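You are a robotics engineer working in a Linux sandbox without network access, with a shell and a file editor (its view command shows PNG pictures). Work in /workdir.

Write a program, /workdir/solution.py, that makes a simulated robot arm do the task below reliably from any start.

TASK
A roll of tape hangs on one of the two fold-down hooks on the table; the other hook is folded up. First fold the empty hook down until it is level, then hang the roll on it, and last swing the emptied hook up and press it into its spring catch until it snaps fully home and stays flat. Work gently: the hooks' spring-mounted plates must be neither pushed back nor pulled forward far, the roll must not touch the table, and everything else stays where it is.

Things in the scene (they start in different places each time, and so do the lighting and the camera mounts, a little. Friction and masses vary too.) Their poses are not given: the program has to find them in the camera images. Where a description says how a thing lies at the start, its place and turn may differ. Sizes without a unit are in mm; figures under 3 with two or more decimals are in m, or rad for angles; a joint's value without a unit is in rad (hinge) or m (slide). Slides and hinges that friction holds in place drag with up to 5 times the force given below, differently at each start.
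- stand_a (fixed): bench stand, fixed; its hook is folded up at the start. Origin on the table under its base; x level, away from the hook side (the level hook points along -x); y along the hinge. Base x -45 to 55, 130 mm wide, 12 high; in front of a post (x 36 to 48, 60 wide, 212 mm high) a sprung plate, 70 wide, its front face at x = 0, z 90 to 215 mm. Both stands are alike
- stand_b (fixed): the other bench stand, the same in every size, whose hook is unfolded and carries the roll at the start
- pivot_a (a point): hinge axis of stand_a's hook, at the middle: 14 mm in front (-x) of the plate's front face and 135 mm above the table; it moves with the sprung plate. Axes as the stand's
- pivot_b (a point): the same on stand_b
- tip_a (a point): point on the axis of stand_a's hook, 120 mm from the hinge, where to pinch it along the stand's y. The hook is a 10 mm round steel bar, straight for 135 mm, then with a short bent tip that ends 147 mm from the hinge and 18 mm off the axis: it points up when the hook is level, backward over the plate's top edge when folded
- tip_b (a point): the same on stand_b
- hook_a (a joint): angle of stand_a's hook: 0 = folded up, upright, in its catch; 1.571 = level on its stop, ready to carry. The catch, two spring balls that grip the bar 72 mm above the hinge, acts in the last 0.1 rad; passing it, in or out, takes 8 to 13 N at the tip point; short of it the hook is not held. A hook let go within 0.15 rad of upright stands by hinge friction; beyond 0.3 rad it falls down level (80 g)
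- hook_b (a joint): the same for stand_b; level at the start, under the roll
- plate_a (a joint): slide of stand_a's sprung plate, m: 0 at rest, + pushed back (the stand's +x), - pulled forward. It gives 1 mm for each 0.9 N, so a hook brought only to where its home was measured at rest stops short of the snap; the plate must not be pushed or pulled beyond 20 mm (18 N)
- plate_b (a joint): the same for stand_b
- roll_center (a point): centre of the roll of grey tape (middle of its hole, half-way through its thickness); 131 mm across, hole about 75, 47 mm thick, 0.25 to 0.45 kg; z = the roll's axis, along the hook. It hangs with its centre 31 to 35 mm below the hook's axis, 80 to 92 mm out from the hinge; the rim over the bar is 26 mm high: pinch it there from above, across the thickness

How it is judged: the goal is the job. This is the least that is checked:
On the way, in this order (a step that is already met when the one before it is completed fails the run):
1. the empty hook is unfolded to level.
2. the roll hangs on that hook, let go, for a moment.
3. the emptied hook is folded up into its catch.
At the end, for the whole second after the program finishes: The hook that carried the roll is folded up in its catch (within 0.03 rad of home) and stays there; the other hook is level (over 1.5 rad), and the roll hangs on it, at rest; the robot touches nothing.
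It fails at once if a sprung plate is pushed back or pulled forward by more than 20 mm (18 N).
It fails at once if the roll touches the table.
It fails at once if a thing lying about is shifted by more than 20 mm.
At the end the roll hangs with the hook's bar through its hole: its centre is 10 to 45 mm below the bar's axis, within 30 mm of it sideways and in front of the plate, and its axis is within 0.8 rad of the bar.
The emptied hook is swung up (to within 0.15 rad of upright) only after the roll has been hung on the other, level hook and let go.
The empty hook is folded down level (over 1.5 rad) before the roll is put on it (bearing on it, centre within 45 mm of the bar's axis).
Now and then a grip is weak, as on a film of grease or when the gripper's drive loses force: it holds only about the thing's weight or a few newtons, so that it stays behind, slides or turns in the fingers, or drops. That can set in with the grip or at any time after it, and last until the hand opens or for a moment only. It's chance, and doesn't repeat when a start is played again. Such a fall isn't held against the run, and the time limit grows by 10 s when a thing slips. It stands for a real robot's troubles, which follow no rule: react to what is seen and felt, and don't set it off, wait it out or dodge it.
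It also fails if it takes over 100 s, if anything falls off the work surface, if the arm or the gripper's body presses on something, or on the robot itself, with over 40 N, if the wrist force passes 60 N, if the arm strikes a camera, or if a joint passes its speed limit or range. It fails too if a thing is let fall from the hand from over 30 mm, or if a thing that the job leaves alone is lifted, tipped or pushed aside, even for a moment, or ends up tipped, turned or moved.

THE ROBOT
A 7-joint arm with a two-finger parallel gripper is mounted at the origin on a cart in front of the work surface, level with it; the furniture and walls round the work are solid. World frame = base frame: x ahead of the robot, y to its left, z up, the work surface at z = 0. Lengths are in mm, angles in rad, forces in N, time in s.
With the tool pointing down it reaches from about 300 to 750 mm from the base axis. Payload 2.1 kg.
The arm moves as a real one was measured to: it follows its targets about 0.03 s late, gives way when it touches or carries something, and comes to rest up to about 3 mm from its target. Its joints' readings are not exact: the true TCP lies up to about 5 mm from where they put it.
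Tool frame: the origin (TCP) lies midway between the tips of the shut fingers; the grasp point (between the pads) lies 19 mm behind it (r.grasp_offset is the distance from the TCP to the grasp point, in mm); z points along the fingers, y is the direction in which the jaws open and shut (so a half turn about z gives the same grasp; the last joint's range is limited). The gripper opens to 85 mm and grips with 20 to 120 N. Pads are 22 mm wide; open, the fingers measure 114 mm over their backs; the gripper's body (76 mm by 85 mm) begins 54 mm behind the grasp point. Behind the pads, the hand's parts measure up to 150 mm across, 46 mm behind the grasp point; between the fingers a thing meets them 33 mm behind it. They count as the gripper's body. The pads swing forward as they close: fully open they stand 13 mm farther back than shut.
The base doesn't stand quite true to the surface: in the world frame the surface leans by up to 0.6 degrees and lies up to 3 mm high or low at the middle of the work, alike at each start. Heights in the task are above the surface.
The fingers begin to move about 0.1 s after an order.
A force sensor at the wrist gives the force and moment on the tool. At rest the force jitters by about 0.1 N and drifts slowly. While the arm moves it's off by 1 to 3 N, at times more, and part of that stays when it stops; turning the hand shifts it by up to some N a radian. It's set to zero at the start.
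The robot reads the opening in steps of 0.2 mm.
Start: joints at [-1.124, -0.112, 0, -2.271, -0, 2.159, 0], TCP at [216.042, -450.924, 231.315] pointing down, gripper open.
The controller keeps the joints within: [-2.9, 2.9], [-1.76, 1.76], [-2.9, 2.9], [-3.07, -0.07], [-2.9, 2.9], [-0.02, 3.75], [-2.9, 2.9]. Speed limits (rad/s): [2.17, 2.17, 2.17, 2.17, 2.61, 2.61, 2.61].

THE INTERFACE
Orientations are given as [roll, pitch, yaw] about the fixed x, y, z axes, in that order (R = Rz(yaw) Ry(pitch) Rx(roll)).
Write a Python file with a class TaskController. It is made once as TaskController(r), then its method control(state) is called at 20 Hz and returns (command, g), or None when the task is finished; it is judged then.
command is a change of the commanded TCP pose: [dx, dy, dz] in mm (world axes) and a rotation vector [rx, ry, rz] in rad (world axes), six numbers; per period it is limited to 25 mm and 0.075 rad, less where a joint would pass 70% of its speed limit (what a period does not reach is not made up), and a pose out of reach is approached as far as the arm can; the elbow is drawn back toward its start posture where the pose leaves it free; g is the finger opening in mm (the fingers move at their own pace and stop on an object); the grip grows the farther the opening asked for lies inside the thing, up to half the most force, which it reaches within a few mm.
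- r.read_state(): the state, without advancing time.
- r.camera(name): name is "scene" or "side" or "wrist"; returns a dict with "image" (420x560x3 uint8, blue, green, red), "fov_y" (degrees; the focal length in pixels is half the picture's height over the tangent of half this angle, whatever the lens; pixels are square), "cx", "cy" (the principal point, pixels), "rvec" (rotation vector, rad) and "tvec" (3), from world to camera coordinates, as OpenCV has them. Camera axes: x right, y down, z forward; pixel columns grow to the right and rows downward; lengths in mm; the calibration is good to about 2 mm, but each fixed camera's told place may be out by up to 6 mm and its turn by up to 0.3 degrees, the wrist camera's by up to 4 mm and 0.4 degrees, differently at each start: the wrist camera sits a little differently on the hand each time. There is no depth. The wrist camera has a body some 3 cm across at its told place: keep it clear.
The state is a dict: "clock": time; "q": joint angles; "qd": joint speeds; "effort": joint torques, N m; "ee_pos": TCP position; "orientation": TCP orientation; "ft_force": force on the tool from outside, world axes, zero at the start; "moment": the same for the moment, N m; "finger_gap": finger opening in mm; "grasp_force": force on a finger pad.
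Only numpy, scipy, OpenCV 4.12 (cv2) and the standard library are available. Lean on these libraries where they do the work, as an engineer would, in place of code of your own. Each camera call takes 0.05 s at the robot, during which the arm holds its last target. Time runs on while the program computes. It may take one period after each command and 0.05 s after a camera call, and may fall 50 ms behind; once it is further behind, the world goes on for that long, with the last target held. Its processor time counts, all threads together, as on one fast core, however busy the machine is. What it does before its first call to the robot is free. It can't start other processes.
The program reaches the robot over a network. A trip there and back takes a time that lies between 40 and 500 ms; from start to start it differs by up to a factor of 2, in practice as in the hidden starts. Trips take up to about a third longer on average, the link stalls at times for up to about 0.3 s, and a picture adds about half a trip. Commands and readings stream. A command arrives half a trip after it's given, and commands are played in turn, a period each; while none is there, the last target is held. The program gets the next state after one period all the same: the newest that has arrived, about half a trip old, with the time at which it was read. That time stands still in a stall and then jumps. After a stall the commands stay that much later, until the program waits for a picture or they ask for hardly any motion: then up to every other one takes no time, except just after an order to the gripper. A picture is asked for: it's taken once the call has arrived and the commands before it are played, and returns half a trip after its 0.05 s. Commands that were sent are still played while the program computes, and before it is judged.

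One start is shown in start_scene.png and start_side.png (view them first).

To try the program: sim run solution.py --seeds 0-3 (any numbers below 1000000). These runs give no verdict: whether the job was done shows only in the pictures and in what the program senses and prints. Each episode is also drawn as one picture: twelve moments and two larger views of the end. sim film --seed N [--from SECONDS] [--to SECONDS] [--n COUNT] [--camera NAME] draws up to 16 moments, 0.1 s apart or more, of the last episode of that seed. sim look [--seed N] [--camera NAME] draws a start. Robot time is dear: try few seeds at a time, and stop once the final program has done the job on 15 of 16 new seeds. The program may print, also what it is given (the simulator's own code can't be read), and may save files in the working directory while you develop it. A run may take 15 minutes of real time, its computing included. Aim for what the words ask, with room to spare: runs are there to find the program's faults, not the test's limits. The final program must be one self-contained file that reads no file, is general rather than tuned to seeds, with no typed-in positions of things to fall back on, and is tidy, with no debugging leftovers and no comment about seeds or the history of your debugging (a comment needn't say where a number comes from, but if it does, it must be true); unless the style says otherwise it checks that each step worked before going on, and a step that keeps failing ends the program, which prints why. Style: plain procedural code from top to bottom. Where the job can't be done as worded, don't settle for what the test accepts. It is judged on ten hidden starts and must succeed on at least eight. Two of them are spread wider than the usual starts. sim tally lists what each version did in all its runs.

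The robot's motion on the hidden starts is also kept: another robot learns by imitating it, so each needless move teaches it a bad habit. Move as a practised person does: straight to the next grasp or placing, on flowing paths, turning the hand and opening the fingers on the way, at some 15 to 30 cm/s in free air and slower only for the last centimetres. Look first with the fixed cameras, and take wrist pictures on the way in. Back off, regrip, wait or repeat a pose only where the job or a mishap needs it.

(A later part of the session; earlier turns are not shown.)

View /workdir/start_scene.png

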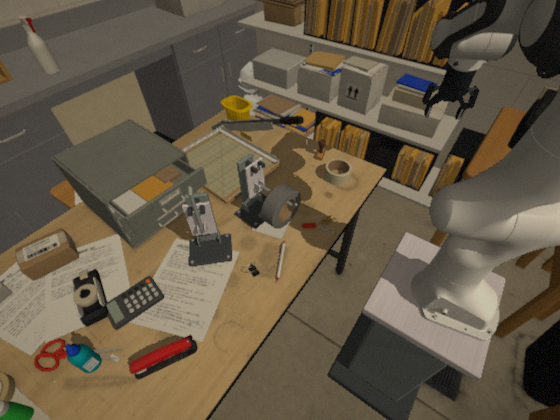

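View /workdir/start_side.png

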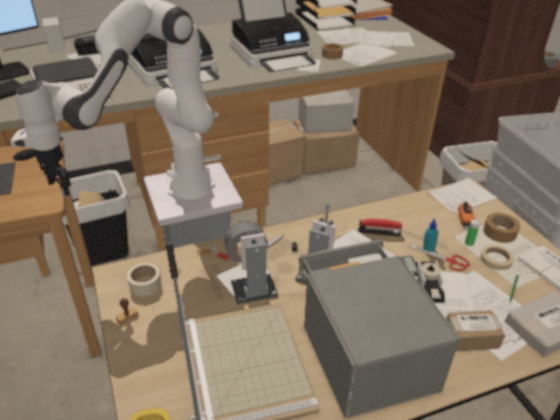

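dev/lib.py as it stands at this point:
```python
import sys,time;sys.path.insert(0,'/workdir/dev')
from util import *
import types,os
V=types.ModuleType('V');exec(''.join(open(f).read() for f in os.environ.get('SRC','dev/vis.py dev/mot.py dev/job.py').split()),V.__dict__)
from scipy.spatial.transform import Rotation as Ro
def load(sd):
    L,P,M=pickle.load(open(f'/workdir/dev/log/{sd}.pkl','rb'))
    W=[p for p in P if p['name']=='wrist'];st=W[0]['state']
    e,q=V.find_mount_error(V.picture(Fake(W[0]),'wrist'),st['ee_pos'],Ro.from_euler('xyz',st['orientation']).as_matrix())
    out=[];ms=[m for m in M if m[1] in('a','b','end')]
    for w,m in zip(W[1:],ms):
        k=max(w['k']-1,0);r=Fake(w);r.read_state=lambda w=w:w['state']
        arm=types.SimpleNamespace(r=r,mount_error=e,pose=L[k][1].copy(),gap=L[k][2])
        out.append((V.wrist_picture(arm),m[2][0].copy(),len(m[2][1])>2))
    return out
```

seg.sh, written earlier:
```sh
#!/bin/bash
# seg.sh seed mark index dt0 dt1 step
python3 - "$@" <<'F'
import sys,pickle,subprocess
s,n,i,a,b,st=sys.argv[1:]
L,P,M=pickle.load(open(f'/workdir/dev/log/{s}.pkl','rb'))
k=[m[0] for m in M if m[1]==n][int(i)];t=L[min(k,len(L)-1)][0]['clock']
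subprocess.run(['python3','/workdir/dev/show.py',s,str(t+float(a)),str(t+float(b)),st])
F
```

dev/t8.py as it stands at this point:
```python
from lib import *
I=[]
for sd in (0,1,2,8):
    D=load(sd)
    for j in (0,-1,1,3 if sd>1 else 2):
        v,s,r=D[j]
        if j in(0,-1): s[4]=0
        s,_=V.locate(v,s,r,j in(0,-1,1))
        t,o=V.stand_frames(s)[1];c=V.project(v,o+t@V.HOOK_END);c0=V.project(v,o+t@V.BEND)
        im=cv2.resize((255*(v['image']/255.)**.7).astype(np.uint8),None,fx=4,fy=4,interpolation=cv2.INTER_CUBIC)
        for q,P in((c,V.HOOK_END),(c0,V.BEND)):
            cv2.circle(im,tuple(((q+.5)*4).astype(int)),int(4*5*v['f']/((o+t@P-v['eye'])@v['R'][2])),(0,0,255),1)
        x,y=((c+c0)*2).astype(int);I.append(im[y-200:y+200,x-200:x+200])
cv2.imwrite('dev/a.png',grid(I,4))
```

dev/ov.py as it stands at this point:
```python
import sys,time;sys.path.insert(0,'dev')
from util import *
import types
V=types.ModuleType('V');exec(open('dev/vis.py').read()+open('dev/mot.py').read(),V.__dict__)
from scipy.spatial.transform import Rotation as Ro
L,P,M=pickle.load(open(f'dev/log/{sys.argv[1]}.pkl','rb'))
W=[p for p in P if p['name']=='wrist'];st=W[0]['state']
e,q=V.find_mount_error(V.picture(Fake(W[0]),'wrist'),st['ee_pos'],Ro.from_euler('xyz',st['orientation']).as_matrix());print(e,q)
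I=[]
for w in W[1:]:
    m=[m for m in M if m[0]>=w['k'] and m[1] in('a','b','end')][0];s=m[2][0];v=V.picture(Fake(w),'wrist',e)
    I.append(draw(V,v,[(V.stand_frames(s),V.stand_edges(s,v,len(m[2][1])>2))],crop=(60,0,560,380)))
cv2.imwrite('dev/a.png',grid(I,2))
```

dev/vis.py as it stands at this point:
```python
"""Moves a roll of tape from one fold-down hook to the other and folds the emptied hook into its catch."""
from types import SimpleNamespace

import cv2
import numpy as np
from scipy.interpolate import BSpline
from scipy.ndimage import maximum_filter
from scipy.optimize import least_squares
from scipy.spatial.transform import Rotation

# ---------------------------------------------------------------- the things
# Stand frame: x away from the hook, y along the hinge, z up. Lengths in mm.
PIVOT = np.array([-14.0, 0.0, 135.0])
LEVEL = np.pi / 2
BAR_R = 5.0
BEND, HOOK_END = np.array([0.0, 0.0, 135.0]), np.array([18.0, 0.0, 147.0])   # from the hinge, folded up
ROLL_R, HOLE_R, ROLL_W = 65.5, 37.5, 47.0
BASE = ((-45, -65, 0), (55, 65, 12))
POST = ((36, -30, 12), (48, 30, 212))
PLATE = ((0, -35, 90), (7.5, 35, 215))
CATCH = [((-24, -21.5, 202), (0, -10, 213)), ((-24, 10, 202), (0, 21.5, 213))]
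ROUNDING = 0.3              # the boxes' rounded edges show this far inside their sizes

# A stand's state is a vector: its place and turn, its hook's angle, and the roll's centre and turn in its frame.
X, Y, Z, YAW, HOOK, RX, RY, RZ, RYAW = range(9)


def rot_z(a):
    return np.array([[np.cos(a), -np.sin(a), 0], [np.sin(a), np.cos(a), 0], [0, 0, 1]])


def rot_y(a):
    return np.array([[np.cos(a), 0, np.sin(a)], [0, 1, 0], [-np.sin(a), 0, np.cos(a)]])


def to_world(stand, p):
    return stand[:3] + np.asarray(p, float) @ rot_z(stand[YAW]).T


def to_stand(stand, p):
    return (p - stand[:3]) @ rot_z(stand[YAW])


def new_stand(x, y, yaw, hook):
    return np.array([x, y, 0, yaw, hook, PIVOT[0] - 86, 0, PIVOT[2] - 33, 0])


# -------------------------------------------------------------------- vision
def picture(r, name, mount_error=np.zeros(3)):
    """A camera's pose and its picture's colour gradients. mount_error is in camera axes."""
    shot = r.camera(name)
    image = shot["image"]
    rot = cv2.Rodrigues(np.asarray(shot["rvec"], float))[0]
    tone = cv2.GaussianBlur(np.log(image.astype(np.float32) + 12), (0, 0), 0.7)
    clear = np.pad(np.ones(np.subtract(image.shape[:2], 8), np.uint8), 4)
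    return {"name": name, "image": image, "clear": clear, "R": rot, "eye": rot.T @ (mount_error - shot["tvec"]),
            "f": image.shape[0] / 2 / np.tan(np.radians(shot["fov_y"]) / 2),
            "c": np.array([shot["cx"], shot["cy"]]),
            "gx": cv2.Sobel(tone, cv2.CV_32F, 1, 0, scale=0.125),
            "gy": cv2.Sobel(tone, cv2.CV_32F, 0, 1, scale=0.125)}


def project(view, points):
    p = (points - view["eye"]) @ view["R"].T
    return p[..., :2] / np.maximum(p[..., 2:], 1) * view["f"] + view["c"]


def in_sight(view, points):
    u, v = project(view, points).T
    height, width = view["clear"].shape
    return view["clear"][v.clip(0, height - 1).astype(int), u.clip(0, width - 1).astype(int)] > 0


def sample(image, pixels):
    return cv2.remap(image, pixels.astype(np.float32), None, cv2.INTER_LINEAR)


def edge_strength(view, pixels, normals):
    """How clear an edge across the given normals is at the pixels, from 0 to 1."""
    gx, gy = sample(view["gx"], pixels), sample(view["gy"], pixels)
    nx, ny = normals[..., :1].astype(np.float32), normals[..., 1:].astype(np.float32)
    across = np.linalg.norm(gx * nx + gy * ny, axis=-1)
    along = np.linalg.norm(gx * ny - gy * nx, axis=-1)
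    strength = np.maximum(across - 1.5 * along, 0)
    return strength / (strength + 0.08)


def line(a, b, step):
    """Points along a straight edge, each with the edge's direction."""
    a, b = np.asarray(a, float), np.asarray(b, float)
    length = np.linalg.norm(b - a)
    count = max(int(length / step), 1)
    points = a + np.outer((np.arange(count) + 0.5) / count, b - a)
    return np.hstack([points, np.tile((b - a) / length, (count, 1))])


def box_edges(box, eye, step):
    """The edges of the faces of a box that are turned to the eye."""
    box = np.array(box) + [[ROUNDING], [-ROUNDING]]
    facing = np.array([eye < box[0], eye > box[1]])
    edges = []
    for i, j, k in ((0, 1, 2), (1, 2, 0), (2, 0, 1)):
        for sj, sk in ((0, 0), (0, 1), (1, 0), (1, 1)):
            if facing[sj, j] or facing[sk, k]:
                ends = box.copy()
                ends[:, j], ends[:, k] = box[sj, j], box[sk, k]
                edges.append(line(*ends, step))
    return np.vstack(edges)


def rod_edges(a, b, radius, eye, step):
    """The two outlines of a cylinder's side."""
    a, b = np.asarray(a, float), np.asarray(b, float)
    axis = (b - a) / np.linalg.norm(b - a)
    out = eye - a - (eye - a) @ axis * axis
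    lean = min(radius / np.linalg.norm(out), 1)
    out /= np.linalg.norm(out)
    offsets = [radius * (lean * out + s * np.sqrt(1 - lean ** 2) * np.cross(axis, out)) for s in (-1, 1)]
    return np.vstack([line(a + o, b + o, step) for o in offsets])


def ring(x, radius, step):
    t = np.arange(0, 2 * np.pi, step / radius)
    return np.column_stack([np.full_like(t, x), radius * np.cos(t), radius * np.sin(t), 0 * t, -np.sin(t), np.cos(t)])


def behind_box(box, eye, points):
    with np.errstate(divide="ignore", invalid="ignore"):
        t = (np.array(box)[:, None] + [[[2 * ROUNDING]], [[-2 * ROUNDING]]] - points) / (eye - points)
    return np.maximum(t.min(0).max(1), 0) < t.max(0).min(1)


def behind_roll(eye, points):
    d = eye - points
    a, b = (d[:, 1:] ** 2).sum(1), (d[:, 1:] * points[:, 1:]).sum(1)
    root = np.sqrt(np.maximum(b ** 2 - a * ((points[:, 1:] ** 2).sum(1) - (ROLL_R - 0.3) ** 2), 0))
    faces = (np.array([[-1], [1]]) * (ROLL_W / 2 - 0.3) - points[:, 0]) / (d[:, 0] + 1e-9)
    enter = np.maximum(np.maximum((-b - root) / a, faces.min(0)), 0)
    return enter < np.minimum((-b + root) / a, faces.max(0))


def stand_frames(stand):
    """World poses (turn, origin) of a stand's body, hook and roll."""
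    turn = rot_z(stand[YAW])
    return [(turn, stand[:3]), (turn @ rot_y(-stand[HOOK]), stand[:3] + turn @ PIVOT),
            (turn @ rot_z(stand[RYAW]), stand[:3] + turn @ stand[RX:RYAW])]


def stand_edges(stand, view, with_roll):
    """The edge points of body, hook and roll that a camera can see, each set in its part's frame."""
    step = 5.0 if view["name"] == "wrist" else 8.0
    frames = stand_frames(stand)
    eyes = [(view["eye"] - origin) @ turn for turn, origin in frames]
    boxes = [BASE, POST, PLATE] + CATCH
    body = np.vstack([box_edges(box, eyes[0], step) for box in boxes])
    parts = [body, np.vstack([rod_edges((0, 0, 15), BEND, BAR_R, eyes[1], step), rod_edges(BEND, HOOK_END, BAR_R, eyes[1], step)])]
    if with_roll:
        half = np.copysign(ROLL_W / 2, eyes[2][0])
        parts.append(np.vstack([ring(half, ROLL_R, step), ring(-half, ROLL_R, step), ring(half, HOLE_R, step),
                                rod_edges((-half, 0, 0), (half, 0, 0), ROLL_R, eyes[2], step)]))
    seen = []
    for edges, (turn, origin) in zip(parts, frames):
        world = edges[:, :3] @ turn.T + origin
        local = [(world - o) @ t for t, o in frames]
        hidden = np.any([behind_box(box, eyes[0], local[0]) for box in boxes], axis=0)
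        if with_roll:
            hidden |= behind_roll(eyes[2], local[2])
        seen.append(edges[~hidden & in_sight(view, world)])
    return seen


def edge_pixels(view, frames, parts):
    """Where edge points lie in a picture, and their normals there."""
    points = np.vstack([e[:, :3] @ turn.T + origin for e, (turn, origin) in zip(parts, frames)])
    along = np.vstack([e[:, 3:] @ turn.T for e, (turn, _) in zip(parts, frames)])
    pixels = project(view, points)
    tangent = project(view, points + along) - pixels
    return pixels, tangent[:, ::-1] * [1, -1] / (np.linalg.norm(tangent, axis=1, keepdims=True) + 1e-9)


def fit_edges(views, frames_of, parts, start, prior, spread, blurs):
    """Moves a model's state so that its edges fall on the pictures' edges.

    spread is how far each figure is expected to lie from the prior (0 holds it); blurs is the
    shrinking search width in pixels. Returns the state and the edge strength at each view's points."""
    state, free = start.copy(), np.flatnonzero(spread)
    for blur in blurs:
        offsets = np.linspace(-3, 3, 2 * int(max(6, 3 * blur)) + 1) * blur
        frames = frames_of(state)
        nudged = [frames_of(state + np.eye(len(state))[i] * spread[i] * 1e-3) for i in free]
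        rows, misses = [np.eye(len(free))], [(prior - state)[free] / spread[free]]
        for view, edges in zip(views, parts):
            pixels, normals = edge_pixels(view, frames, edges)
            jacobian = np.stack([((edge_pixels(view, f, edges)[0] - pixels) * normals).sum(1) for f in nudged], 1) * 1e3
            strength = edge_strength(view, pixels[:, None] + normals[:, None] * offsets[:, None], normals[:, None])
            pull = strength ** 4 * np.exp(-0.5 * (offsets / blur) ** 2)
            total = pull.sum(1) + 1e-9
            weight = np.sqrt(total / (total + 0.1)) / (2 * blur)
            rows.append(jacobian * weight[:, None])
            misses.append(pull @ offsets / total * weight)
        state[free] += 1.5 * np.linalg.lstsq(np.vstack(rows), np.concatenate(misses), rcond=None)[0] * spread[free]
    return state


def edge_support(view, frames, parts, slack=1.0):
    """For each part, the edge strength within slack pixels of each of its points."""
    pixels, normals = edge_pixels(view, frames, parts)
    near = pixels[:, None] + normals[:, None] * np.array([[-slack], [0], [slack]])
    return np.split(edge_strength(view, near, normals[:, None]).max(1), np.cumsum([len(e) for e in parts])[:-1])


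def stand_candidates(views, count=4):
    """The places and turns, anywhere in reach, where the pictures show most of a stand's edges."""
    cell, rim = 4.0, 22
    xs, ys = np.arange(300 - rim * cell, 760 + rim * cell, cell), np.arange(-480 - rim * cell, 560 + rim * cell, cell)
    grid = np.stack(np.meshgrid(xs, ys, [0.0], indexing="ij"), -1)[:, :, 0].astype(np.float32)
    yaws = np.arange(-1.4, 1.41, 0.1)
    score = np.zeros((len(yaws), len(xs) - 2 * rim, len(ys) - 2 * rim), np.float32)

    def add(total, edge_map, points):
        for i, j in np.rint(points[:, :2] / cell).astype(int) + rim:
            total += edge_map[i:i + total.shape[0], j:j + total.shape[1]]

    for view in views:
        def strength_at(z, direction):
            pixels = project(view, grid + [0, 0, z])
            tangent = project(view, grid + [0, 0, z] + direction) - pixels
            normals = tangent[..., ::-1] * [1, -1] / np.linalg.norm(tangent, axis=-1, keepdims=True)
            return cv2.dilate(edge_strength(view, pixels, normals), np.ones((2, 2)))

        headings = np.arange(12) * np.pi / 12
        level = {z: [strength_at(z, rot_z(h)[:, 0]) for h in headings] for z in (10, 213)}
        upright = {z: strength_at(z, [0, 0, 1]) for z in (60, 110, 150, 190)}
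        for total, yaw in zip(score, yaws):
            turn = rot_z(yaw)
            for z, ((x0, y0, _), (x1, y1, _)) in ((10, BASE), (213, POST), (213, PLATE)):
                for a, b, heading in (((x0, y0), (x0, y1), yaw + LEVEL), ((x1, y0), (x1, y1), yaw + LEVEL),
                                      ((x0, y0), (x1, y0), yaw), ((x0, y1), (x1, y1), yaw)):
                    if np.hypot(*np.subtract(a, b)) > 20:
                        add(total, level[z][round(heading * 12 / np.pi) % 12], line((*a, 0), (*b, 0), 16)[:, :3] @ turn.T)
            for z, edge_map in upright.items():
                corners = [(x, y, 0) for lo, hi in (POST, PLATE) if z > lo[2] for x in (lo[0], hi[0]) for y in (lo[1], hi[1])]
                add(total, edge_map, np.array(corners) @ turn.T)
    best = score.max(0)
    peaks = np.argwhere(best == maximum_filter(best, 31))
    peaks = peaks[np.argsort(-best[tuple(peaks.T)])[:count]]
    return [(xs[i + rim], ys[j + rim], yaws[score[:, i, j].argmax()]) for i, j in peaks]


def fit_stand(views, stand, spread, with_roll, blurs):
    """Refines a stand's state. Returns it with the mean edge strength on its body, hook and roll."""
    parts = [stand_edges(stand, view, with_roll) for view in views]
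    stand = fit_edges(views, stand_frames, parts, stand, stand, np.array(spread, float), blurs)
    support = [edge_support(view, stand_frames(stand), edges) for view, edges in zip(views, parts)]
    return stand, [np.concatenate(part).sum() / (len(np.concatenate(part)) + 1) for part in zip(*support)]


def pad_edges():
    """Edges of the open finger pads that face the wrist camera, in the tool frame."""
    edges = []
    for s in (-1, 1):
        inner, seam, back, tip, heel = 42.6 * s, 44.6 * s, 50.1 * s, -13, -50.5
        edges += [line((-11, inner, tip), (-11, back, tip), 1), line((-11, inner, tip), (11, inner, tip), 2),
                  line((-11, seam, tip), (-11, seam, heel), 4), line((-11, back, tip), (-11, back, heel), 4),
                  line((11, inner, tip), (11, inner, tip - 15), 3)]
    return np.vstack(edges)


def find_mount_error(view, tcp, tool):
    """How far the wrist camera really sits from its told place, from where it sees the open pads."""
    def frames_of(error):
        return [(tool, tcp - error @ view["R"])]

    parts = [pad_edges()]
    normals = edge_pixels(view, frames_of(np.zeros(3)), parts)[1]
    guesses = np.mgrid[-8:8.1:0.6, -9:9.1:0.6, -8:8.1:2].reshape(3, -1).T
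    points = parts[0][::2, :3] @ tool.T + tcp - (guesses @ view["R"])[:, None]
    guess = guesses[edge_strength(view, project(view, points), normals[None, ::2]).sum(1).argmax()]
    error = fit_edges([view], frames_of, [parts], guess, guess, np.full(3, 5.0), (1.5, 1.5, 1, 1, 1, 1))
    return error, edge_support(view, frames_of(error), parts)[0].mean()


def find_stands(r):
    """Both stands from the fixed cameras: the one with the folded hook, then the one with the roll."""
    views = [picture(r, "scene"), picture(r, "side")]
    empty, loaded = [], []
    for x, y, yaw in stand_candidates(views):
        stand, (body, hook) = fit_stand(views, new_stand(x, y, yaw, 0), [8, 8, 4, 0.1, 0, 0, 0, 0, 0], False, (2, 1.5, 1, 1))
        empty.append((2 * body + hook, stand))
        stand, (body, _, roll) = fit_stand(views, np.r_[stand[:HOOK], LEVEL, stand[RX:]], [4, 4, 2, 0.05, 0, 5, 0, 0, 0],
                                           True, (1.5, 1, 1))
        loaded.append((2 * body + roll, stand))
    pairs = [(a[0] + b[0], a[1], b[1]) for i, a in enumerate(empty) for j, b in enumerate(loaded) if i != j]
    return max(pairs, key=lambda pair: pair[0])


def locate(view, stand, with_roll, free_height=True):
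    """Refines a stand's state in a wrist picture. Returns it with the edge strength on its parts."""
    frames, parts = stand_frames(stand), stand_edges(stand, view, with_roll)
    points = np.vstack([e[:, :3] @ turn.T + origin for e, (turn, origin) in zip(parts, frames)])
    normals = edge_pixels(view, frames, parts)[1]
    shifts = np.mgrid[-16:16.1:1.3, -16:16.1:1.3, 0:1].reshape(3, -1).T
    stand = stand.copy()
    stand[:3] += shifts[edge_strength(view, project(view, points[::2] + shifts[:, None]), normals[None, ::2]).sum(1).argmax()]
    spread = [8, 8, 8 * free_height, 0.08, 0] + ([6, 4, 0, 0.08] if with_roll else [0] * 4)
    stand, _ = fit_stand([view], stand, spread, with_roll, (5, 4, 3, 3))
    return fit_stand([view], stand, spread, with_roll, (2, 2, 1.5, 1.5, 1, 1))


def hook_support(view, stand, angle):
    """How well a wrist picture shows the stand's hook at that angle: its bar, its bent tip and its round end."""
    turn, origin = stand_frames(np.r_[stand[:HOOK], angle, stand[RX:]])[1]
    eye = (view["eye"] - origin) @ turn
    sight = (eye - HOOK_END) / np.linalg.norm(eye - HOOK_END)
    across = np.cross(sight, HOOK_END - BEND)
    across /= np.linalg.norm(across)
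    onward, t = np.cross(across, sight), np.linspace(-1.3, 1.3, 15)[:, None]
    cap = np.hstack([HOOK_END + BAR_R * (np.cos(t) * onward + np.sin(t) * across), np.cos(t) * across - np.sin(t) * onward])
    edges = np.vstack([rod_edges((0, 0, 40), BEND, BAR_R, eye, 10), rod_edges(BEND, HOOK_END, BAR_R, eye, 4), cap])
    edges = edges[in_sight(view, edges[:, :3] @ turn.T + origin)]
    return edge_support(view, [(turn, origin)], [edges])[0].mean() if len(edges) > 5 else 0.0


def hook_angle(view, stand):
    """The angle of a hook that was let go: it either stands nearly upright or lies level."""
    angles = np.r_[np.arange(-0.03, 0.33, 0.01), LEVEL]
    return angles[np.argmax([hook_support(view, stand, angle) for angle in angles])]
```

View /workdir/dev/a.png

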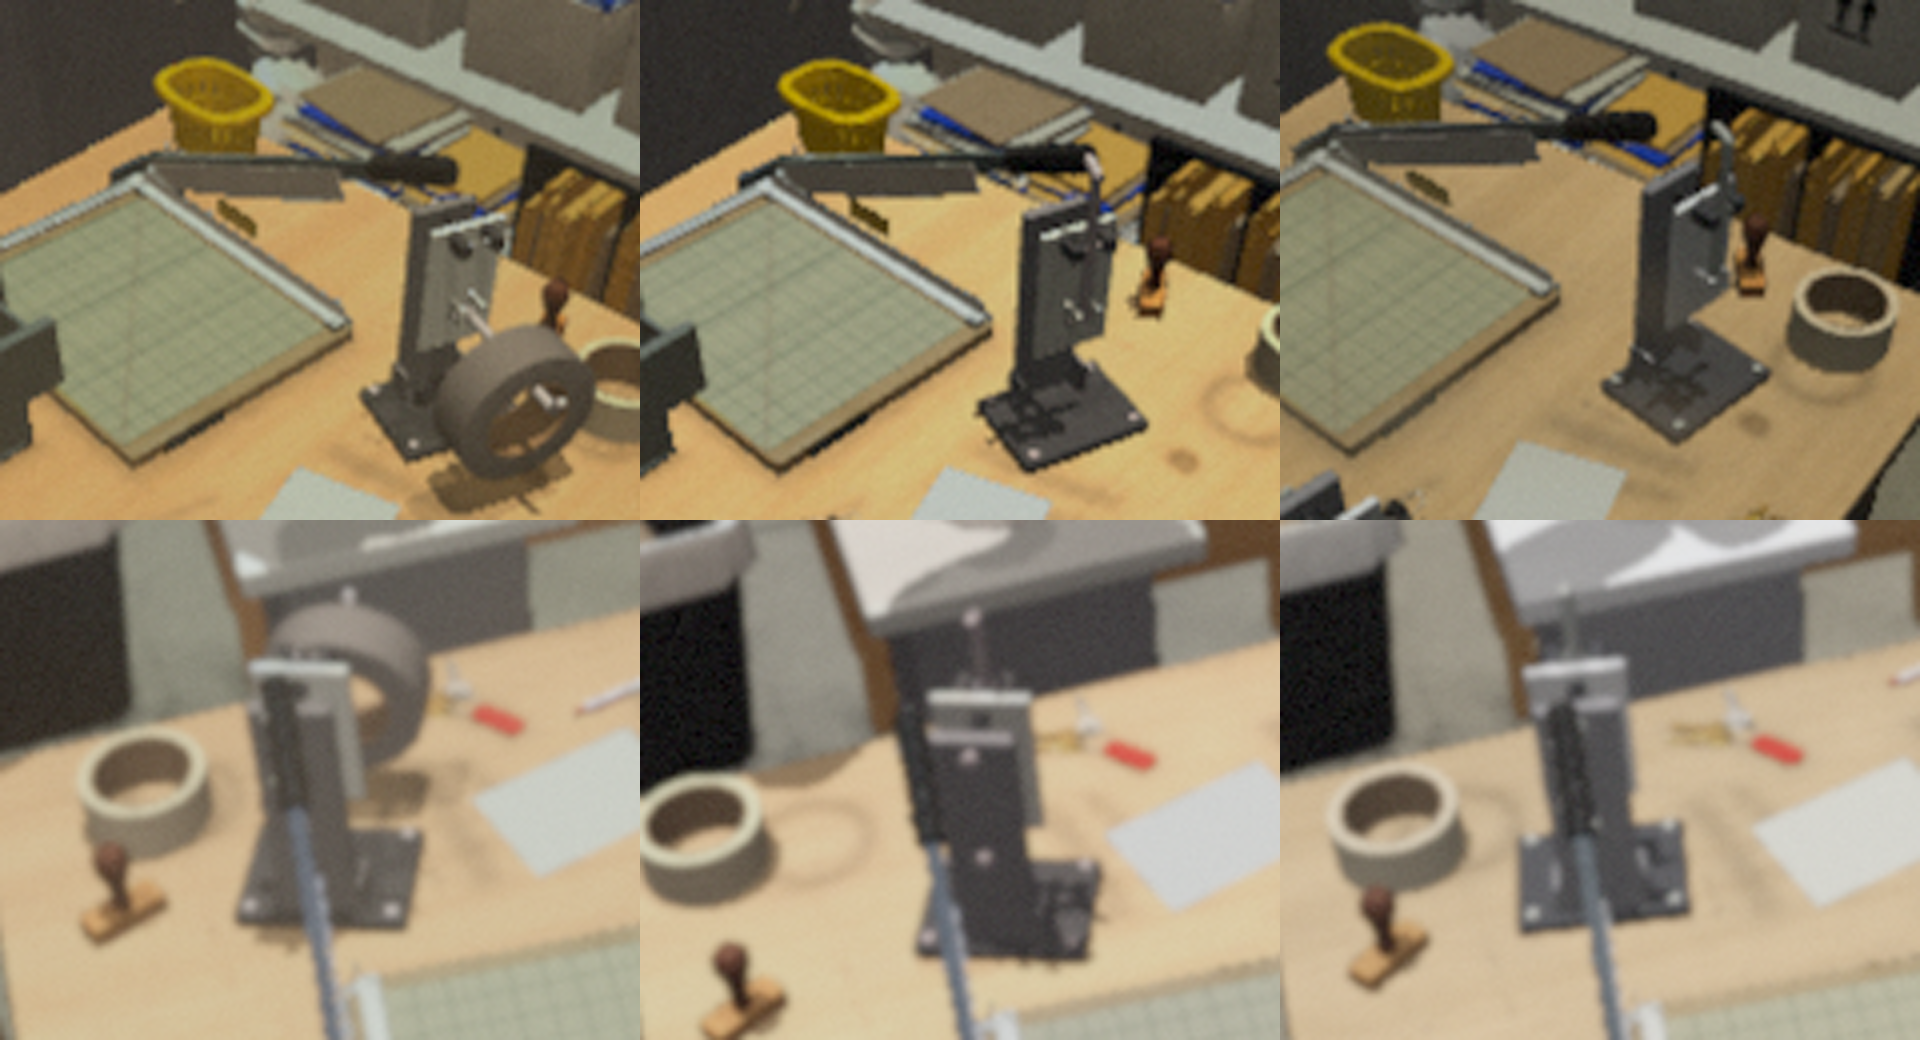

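```bash
cd /workdir; sed -i 's/I.append(im\[y-200:y+200,x-200:x+200\])/I.append(cv2.getRectSubPix(im,(400,400),(float(x),float(y))))/; s/if j in(0,-1): s\[4\]=0/s[4]=0 if j in(0,-1) else V.LEVEL/' dev/t8.py; python3 dev/t8.py
```

View /workdir/dev/a.png

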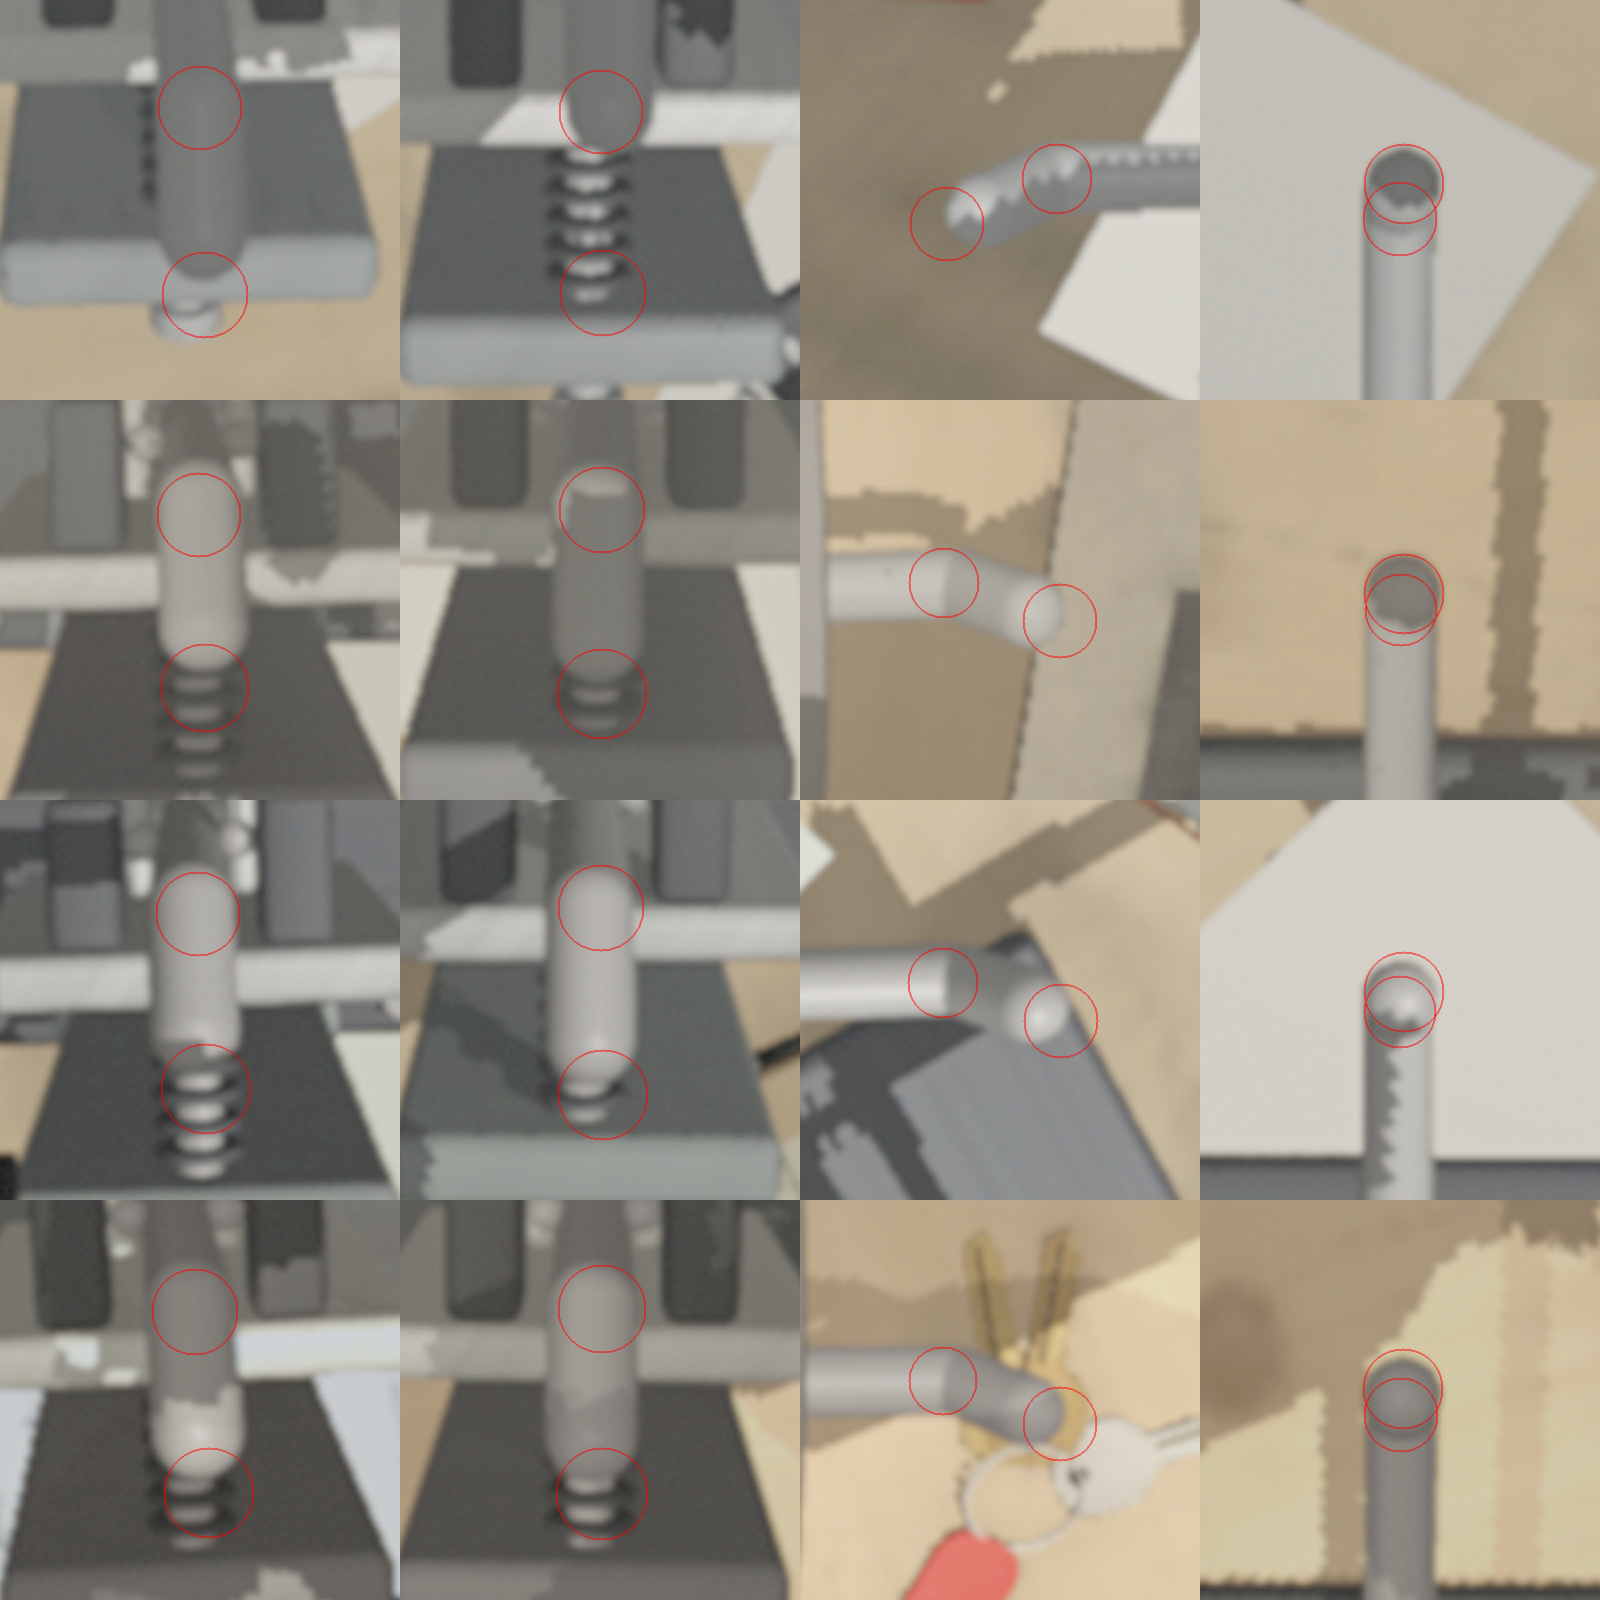

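```bash
cd /workdir; python3 - <<'E'
s=open('dev/vis.py').read()
s=s.replace("np.array([18.0, 0.0, 147.0])   # from the hinge, folded up","np.array([12.8, 0.0, 143.5])   # centres, from the hinge, folded up")
s=s.replace('''    cap = np.hstack([HOOK_END + BAR_R * (np.cos(t) * onward + np.sin(t) * across), np.cos(t) * across - np.sin(t) * onward])
''','''    arc, along = BAR_R * (np.cos(t) * onward + np.sin(t) * across), np.cos(t) * across - np.sin(t) * onward
    cap = np.vstack([np.hstack([HOOK_END + arc, along]), np.hstack([BEND - arc, along])[::2]])
''')
open('dev/vis.py','w').write(s)
E
cat > dev/t9.py <<'E'
from lib import *
np.set_printoptions(precision=0,linewidth=220)
for sd in sys.argv[1:]:
    for j,(v,s,r) in enumerate(load(sd)):
        if r or (s[4]>1 and j): continue
        s[4]=0;t=time.time();s,_=V.locate(v,s,r);t1=time.time()
        print(sd,j,'%.2f'%V.hook_angle(v,s),'%.2f %.2f'%(t1-t,time.time()-t1),100*np.array([V.hook_support(v,s,a) for a in np.r_[np.arange(-.03,.25,.01),V.LEVEL]]))
E
OMP_NUM_THREADS=1 python3 dev/t9.py 0 1 2 8; dev/seg.sh 2 pull 0 -0.3 3.3 2; dev/seg.sh 2 open 1 -1.2 0.2 2;  dev/seg.sh 2 swing 0 -0.3 3.8 2
```

```text
0 0 0.00 0.03 0.02 [32. 32. 42. 51. 44. 35. 30. 25. 26. 29. 28. 25. 27. 27. 26. 26. 27. 27. 26. 29. 29. 33. 30. 28. 24. 24. 27. 21. 29.  1.]
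0 2 1.57 0.02 0.01 [ 0.  0.  0.  0.  0.  0.  0.  0.  0.  0.  0.  0.  0.  0.  0.  0.  0.  0.  0.  0.  0.  0.  0.  0.  0.  0.  0.  0.  0. 28.]
0 3 0.11 0.03 0.02 [21. 23. 23. 29. 23. 28. 27. 27. 31. 25. 27. 27. 31. 35. 38. 37. 27. 18. 14. 18. 21. 16. 19. 13. 13. 14. 12. 10. 12.  1.]
1 0 0.01 0.03 0.02 [35. 35. 44. 57. 60. 52. 36. 31. 24. 23. 33. 17. 10. 20. 19. 18. 17. 18. 15. 20. 20. 20. 16.  6.  8.  8.  9.  6.  3.  1.]
1 3 0.00 0.03 0.02 [31. 37. 35. 48. 42. 29. 25. 20. 22. 22. 20. 17. 21. 20. 21. 18.  8. 32. 15. 11. 16. 23. 25. 25. 24. 21. 21. 18. 19.  1.]
2 0 0.01 0.03 0.02 [45. 47. 59. 58. 60. 55. 45. 35. 36. 31. 34. 20. 15. 11. 31. 19. 23. 28. 27. 26. 23. 17. 20. 11. 10. 12. 13.  9.  4.  5.]
2 4 0.00 0.03 0.02 [33. 41. 42. 47. 43. 30. 25. 25. 28. 28. 31. 30. 32. 27. 25. 29. 23. 13. 16. 28. 34. 31. 28. 30. 34. 32. 26. 21. 17.  0.]
2 5 0.00 0.03 0.01 [34. 41. 44. 48. 44. 30. 25. 25. 29. 28. 30. 33. 31. 28. 25. 29. 21. 21. 20. 25. 33. 27. 24. 23. 27. 27. 24. 20. 16.  0.]
2 6 0.00 0.03 0.01 [34. 42. 44. 48. 45. 31. 26. 24. 28. 28. 29. 32. 31. 30. 24. 31. 22. 21. 26. 28. 35. 32. 26. 25. 29. 29. 27. 21. 18.  2.]
2 7 0.00 0.03 0.01 [34. 42. 43. 48. 43. 29. 25. 25. 29. 29. 30. 33. 31. 28. 25. 29. 21. 21. 22. 26. 34. 28. 24. 23. 27. 27. 24. 20. 16.  0.]
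8 0 0.01 0.03 0.01 [39. 43. 43. 56. 60. 49. 32. 29. 32. 38. 35. 27. 20. 26. 17. 22. 15. 17. 17. 20. 24. 21. 22. 20. 17. 18. 16. 15. 11.  4.]
8 4 -0.01 0.03 0.01 [36. 39. 45. 44. 44. 33. 30. 27. 32. 31. 29. 26. 22. 37. 34. 14. 13. 16. 21. 28. 27. 28. 27. 24. 25. 24. 22. 24. 21.  5.]
5.94 cmd [  -4.1   -0.0  264.8] ee [  -3.6   -1.4  264.6] F [  -0.2    0.0    0.3] M [  -0.9   -3.7   -0.0] g 8 25.9 0
6.04 cmd [  -4.1   -0.0  264.8] ee [  -3.6   -1.3  264.7] F [  -0.1    0.2    0.0] M [  -0.8   -3.6   -0.1] g 8 11.0 0
-- pull
6.16 cmd [  -5.0   -0.0  264.8] ee [  -3.6   -1.2  264.7] F [   0.0    0.4    0.8] M [  -0.1   -3.5   -0.2] g 8 8.5 31
6.25 cmd [  -8.8    0.0  265.0] ee [  -3.6   -1.2  264.7] F [   0.1    0.3    0.8] M [  -0.1   -3.4   -0.3] g 8 8.5 31
6.35 cmd [ -12.9   -0.0  265.1] ee [  -3.6   -1.2  264.7] F [   0.1    0.4    0.9] M [   0.0   -3.3   -0.3] g 8 8.5 31
6.45 cmd [ -17.1   -0.0  265.1] ee [  -3.6   -1.1  264.8] F [   1.4   -0.3   -0.0] M [  -2.0   -4.7    0.0] g 8 8.5 31
6.55 cmd [ -21.3    0.0  264.9] ee [  -5.6   -1.0  264.9] F [   4.2   -0.8   -3.0] M [  -2.9  -11.6    0.2] g 8 8.5 30
6.65 cmd [ -25.5    0.0  264.4] ee [  -9.9   -0.9  264.9] F [   6.0   -0.9   -4.8] M [  -2.9  -18.9    0.2] g 8 8.5 30
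6.74 cmd [ -30.7    0.0  263.6] ee [ -12.6   -0.9  265.1] F [   9.2   -0.3   -3.9] M [  -2.1  -23.7   -0.1] g 8 8.5 30
6.85 cmd [ -39.7    0.0  262.2] ee [ -17.8   -1.0  265.2] F [   3.0    0.5   -1.4] M [   1.5   -8.4   -0.6] g 8 8.5 32
6.95 cmd [ -52.3   -0.0  259.2] ee [ -25.4   -0.8  264.6] F [   1.6   -0.8   -1.8] M [  -3.0   -8.2   -0.1] g 8 8.5 33
7.04 cmd [ -66.4   -0.0  254.5] ee [ -28.9   -0.9  264.2] F [   2.9   -0.1   -0.5] M [  -2.0   -9.9   -0.3] g 8 8.5 33
7.15 cmd [ -79.9   -0.0  248.3] ee [ -37.7   -0.8  262.7] F [   4.2   -0.2   -0.0] M [  -0.3   -9.4    0.1] g 8 8.5 34
7.23 cmd [ -92.7   -0.0  240.6] ee [ -49.5   -0.8  259.8] F [   2.6   -0.3   -1.9] M [  -0.1  -10.0   -0.4] g 8 8.5 35
7.35 cmd [-104.7   -0.0  231.7] ee [ -67.5   -0.8  253.6] F [   2.1    1.0   -2.0] M [   1.4  -10.4   -0.2] g 8 8.5 36
7.45 cmd [-115.6   -0.0  221.5] ee [ -80.5   -0.7  247.2] F [   3.3    0.4   -1.1] M [   1.9  -10.9   -0.2] g 8 8.5 37
7.55 cmd [-125.4   -0.0  210.3] ee [ -92.6   -0.6  239.7] F [   3.4    0.8   -0.1] M [   2.5  -10.8   -0.3] g 8 8.5 37
7.65 cmd [-133.9   -0.0  198.1] ee [-104.4   -0.5  230.6] F [   3.0    0.6   -0.3] M [   2.6  -10.7   -0.4] g 8 8.5 37
7.75 cmd [-141.1   -0.0  185.1] ee [-115.3   -0.4  220.3] F [   3.3    1.3   -0.6] M [   3.5  -10.5    0.0] g 8 8.5 36
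7.85 cmd [-146.9    0.0  171.8] ee [-124.8   -0.3  209.1] F [   2.2    0.8   -0.1] M [   4.0  -10.6    0.1] g 8 8.5 36
7.95 cmd [-150.6    0.0  160.3] ee [-133.1   -0.2  196.9] F [   2.4    1.5    0.6] M [   5.0  -10.7    0.3] g 8 8.5 36
8.05 cmd [-152.7    0.1  151.2] ee [-140.2   -0.2  184.6] F [   3.5    3.1    1.5] M [   6.5  -11.9    0.3] g 8 8.5 36
8.15 cmd [-153.8    0.1  144.7] ee [-145.9   -0.0  171.9] F [   3.4    2.0    1.5] M [   6.7  -11.3    0.4] g 8 8.5 36
8.24 cmd [-154.2    0.2  141.1] ee [-149.1    0.1  160.9] F [   2.8    2.6    0.5] M [   5.6  -10.7    0.3] g 8 8.5 36
8.35 cmd [-154.5    0.3  138.1] ee [-151.0    0.3  151.2] F [   3.0    1.9    1.0] M [   3.7  -10.1    0.2] g 8 8.5 35
8.44 cmd [-154.7    0.3  135.2] ee [-151.7    0.3  146.0] F [   3.7    1.1    0.6] M [   3.3   -9.9    0.1] g 8 8.5 35
8.54 cmd [-154.7    0.3  134.9] ee [-152.1    0.4  142.8] F [   2.9    1.2    1.2] M [   2.9   -9.7    0.1] g 8 8.5 35
8.65 cmd [-154.7    0.3  134.6] ee [-152.3    0.4  140.4] F [   2.9    1.0    1.4] M [   3.2   -9.1    0.5] g 8 8.5 35
8.75 cmd [-154.7    0.3  134.3] ee [-152.5    0.4  137.7] F [   2.9    1.2    0.7] M [   3.0   -9.3    0.1] g 8 8.5 35
8.86 cmd [-154.7    0.3  133.1] ee [-152.4    0.4  136.7] F [   2.8    1.0    1.9] M [   2.6   -8.9    0.2] g 8 8.5 35
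8.95 cmd [-154.7    0.3  132.8] ee [-152.4    0.4  136.8] F [   2.8    1.1    0.9] M [   2.6   -8.9    0.2] g 8 8.5 35
9.05 cmd [-154.7    0.3  132.5] ee [-152.5    0.4  136.7] F [   2.8    1.0    2.1] M [   2.6   -9.0    0.1] g 8 8.5 35
-- open
9.16 cmd [-154.7    0.3  132.5] ee [-152.1    0.4  136.5] F [   2.6    0.7    3.6] M [   2.0   -8.3    0.1] g 64 8.5 35
9.25 cmd [-154.7    0.3  132.5] ee [-152.1    0.4  136.5] F [   2.4    0.6    4.2] M [   1.4   -8.1    0.0] g 64 8.5 35
9.35 cmd [-154.7    0.3  134.2] ee [-152.0    0.4  136.4] F [   2.4    0.6    4.7] M [   1.1   -7.9    0.1] g 64 8.5 35
9.44 cmd [-154.5    0.1  140.5] ee [-152.5    0.2  136.0] F [   1.4    0.2    1.5] M [  -0.1   -1.2    0.1] g 64 13.2 0
14.94 cmd [-296.4   45.1  185.6] ee [-335.6   18.2  185.6] F [  -1.5   -0.4   -4.2] M [   1.2    0.4    0.1] g 38 45.7 63
15.03 cmd [-284.0   51.5  177.9] ee [-319.6   30.9  185.3] F [  -1.0   -0.1   -3.3] M [   0.6   -0.8    0.1] g 38 45.7 63
15.15 cmd [-279.0   54.0  167.6] ee [-297.3   42.5  185.1] F [   0.4    0.8   -1.7] M [   0.4   -2.9   -0.2] g 38 45.7 63
15.25 cmd [-277.6   54.6  160.8] ee [-283.3   49.2  178.9] F [   0.6    0.7   -2.0] M [   0.7   -4.5   -0.1] g 38 45.7 63
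15.35 cmd [-277.0   54.9  156.2] ee [-278.3   52.2  166.4] F [   0.4    0.5   -3.5] M [   0.2   -3.3   -0.0] g 38 45.7 63
15.45 cmd [-276.9   55.0  153.3] ee [-277.7   52.8  157.3] F [  -0.4   -0.0   -4.2] M [  -0.3   -1.7   -0.0] g 38 45.7 63
15.55 cmd [-276.8   55.0  150.8] ee [-277.5   52.9  154.9] F [  -0.6    0.0   -2.9] M [  -0.4   -1.8   -0.1] g 38 45.7 63
15.65 cmd [-276.7   55.0  148.7] ee [-277.4   52.8  153.3] F [  -0.5    0.1   -2.8] M [  -0.6   -1.5    0.0] g 38 45.7 63
15.75 cmd [-276.7   55.0  148.1] ee [-277.1   52.7  150.5] F [  -0.7   -0.1   -3.1] M [  -0.6   -1.6   -0.1] g 38 45.7 63
15.86 cmd [-276.7   55.0  146.1] ee [-276.8   52.9  147.6] F [  -1.0   -1.3    1.3] M [  -4.3   -0.6    0.1] g 38 45.7 64
15.95 cmd [-276.7   55.0  144.1] ee [-276.4   53.2  147.7] F [  -0.8   -0.5   -0.9] M [  -2.5   -0.3    0.1] g 38 45.7 64
16.04 cmd [-276.7   55.0  143.8] ee [-276.6   53.1  147.5] F [  -0.8   -1.0    2.0] M [  -3.4   -0.9    0.2] g 38 45.7 64
-- open
16.15 cmd [-276.7   55.0  143.8] ee [-276.1   53.4  147.2] F [  -0.8   -1.8    5.9] M [  -5.3   -0.1    0.2] g 64 45.7 64
16.25 cmd [-276.7   55.0  143.8] ee [-276.0   53.6  147.2] F [  -0.6   -1.8    6.0] M [  -5.9   -0.0    0.1] g 64 45.7 64
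-- a
20.64 cmd [-155.0    0.0  134.6] ee [-154.8   -0.8  134.5] F [   0.1    0.0   -0.1] M [  -0.4    1.9    0.1] g 8 34.4 0
20.73 cmd [-155.0    0.0  134.6] ee [-154.9   -0.7  134.5] F [   0.2    0.0   -0.3] M [  -0.4    2.1   -0.0] g 8 22.1 0
20.82 cmd [-155.0    0.0  134.6] ee [-154.8   -0.6  134.6] F [   0.0    0.7    0.0] M [   2.3    1.7    0.4] g 8 8.7 27
-- swing
20.93 cmd [-154.7   -0.0  137.5] ee [-154.7   -0.5  134.6] F [   0.1    0.4   -0.5] M [   0.7    2.4    0.5] g 8 8.5 33
21.03 cmd [-153.9   -0.0  144.3] ee [-154.7   -0.5  134.6] F [  -0.1    0.2   -0.6] M [  -0.1    2.5    0.2] g 8 8.5 33
21.14 cmd [-151.8   -0.0  154.8] ee [-154.4   -0.4  135.7] F [  -0.5   -0.1   -2.1] M [  -0.0    4.3    0.4] g 8 8.5 33
21.23 cmd [-147.8   -0.0  168.5] ee [-153.7   -0.5  140.5] F [  -1.7    1.0   -3.7] M [   2.0    7.3    0.5] g 8 8.5 33
21.32 cmd [-142.2   -0.0  182.4] ee [-152.4   -0.5  149.1] F [  -1.9    0.9   -3.2] M [   0.8    8.2    0.5] g 8 8.5 33
21.43 cmd [-135.2    0.0  195.7] ee [-148.3   -0.8  166.0] F [  -1.2   -0.1   -2.5] M [   0.8    9.0    0.5] g 8 8.5 33
21.54 cmd [-126.8   -0.0  208.1] ee [-142.2   -1.0  182.3] F [  -1.7   -0.2   -2.1] M [   0.5    8.9    0.2] g 8 8.5 33
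21.63 cmd [-117.2    0.0  219.6] ee [-136.1   -1.1  194.1] F [  -2.7   -0.7   -1.7] M [  -0.9   10.0   -0.1] g 8 8.5 33
21.74 cmd [-106.4    0.0  230.1] ee [-127.6   -1.3  207.0] F [  -2.5   -0.8   -1.2] M [  -2.0   11.1   -0.1] g 8 8.5 33
21.83 cmd [ -94.6   -0.0  239.3] ee [-119.2   -1.5  218.4] F [  -1.0   -1.3   -2.0] M [  -1.3   10.0   -0.1] g 8 8.5 33
21.93 cmd [ -81.9    0.0  247.2] ee [-109.7   -1.7  228.9] F [  -1.9   -0.4   -0.4] M [  -1.4   10.0   -0.2] g 8 8.5 32
22.03 cmd [ -68.5    0.0  253.9] ee [ -97.3   -1.9  238.7] F [  -3.0   -1.4    0.9] M [  -2.8   13.0   -0.4] g 8 8.5 33
22.13 cmd [ -54.9   -0.0  259.0] ee [ -84.8   -2.1  247.0] F [  -3.8   -2.0    2.5] M [  -3.9   13.7   -0.7] g 8 8.5 33
22.24 cmd [ -43.4   -0.1  262.3] ee [ -70.3   -2.2  254.9] F [  -3.2   -2.4    2.4] M [  -4.4   13.7   -0.4] g 8 8.5 33
22.33 cmd [ -34.4   -0.1  264.2] ee [ -57.8   -2.4  260.0] F [  -3.3   -1.8    4.1] M [  -4.8   13.0   -0.8] g 8 8.5 33
22.43 cmd [ -28.3   -0.2  265.4] ee [ -45.5   -2.5  263.9] F [  -3.4   -2.5    4.7] M [  -5.1   11.7   -0.6] g 8 8.5 33
22.51 cmd [ -24.8   -0.2  266.1] ee [ -38.2   -2.6  265.6] F [  -3.3   -2.1    5.2] M [  -5.6   12.3   -0.8] g 8 8.5 33
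-- press
22.62 cmd [ -22.2   -0.3  266.6] ee [ -30.1   -2.6  267.2] F [  -2.4   -2.5    5.2] M [  -5.8   10.3   -0.9] g 8 8.5 33
22.73 cmd [ -19.8   -0.4  267.0] ee [ -25.4   -2.7  267.8] F [  -2.1   -2.4    4.9] M [  -6.0    9.2   -0.8] g 8 8.5 34
22.84 cmd [ -17.5   -0.4  267.4] ee [ -23.6   -2.7  268.0] F [  -2.8   -2.2    3.8] M [  -5.9    9.8   -0.9] g 8 8.5 33
22.94 cmd [ -15.1   -0.5  267.6] ee [ -21.7   -2.8  268.2] F [  -2.5   -2.2    3.4] M [  -5.3    9.5   -0.5] g 8 8.5 33
23.03 cmd [ -12.7   -0.6  267.8] ee [ -19.5   -2.8  268.4] F [  -2.7   -2.2    3.6] M [  -5.0    9.7   -0.3] g 8 8.5 33
23.12 cmd [ -10.4   -0.6  267.9] ee [ -17.1   -2.8  268.5] F [  -2.2   -2.4    3.6] M [  -4.7    8.2   -0.5] g 8 8.5 33
23.24 cmd [  -8.0   -0.7  268.0] ee [ -14.8   -2.8  268.5] F [  -3.3   -2.1    3.0] M [  -4.9   10.4   -0.4] g 8 8.5 33
23.33 cmd [  -5.7   -0.7  268.0] ee [ -13.4   -2.8  268.5] F [  -4.3   -1.8    3.1] M [  -5.1   11.9   -0.5] g 8 8.5 33
23.43 cmd [  -3.4   -0.7  268.0] ee [ -11.7   -2.8  268.5] F [  -5.0   -2.2    3.1] M [  -5.1   13.3   -0.3] g 8 8.5 33
23.54 cmd [  -0.9   -0.8  268.1] ee [  -9.8   -2.9  268.5] F [  -6.1   -2.0    3.2] M [  -5.3   14.9   -0.3] g 8 8.5 33
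23.64 cmd [   1.6   -0.8  268.2] ee [  -8.0   -2.9  268.5] F [  -6.7   -2.2    2.9] M [  -5.5   15.3   -0.3] g 8 8.5 33
23.73 cmd [   4.1   -0.9  268.3] ee [  -5.3   -2.9  268.5] F [  -6.3   -2.2    3.0] M [  -5.6   16.3   -0.2] g 8 8.5 33
-- snap
23.83 cmd [   5.1   -0.9  268.4] ee [  -2.7   -2.9  268.5] F [  -6.0   -2.6    2.2] M [  -6.4   15.8    0.1] g 8 8.5 33
23.93 cmd [   1.7   -0.9  268.4] ee [  -0.7   -3.0  268.5] F [  -6.8   -2.3    2.1] M [  -5.4   18.3   -0.2] g 8 8.5 33
24.03 cmd [  -4.4   -0.9  268.4] ee [   0.5   -2.9  268.5] F [  -6.7   -1.8    2.3] M [  -4.9   19.0   -0.2] g 8 8.5 33
24.13 cmd [  -7.4   -0.9  268.4] ee [  -0.7   -2.8  268.5] F [  -4.5   -2.5    2.6] M [  -7.1   14.5   -0.1] g 8 8.5 33
-- open
24.23 cmd [  -7.6   -0.9  268.4] ee [  -4.9   -2.8  268.5] F [  -1.7   -2.3    0.5] M [  -7.1    4.9   -0.1] g 38 8.5 33
24.33 cmd [  -7.6   -0.9  268.4] ee [  -7.8   -2.8  268.4] F [  -0.7   -2.3   -0.3] M [  -5.2    0.9   -0.1] g 38 8.5 33
24.43 cmd [  -7.6   -0.9  268.7] ee [  -8.1   -2.8  268.4] F [   0.1   -2.0   -0.0] M [  -4.7    0.5   -0.2] g 38 8.5 33
24.53 cmd [  -7.6   -0.9  272.2] ee [  -7.8   -2.3  268.5] F [   0.4   -0.6    0.5] M [  -0.8   -2.0    0.1] g 38 18.0 0
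24.64 cmd [  -7.4   -0.9  281.9] ee [  -7.7   -1.4  268.6] F [   0.3   -0.2    0.1] M [  -0.4   -1.5    0.0] g 38 34.4 0
```

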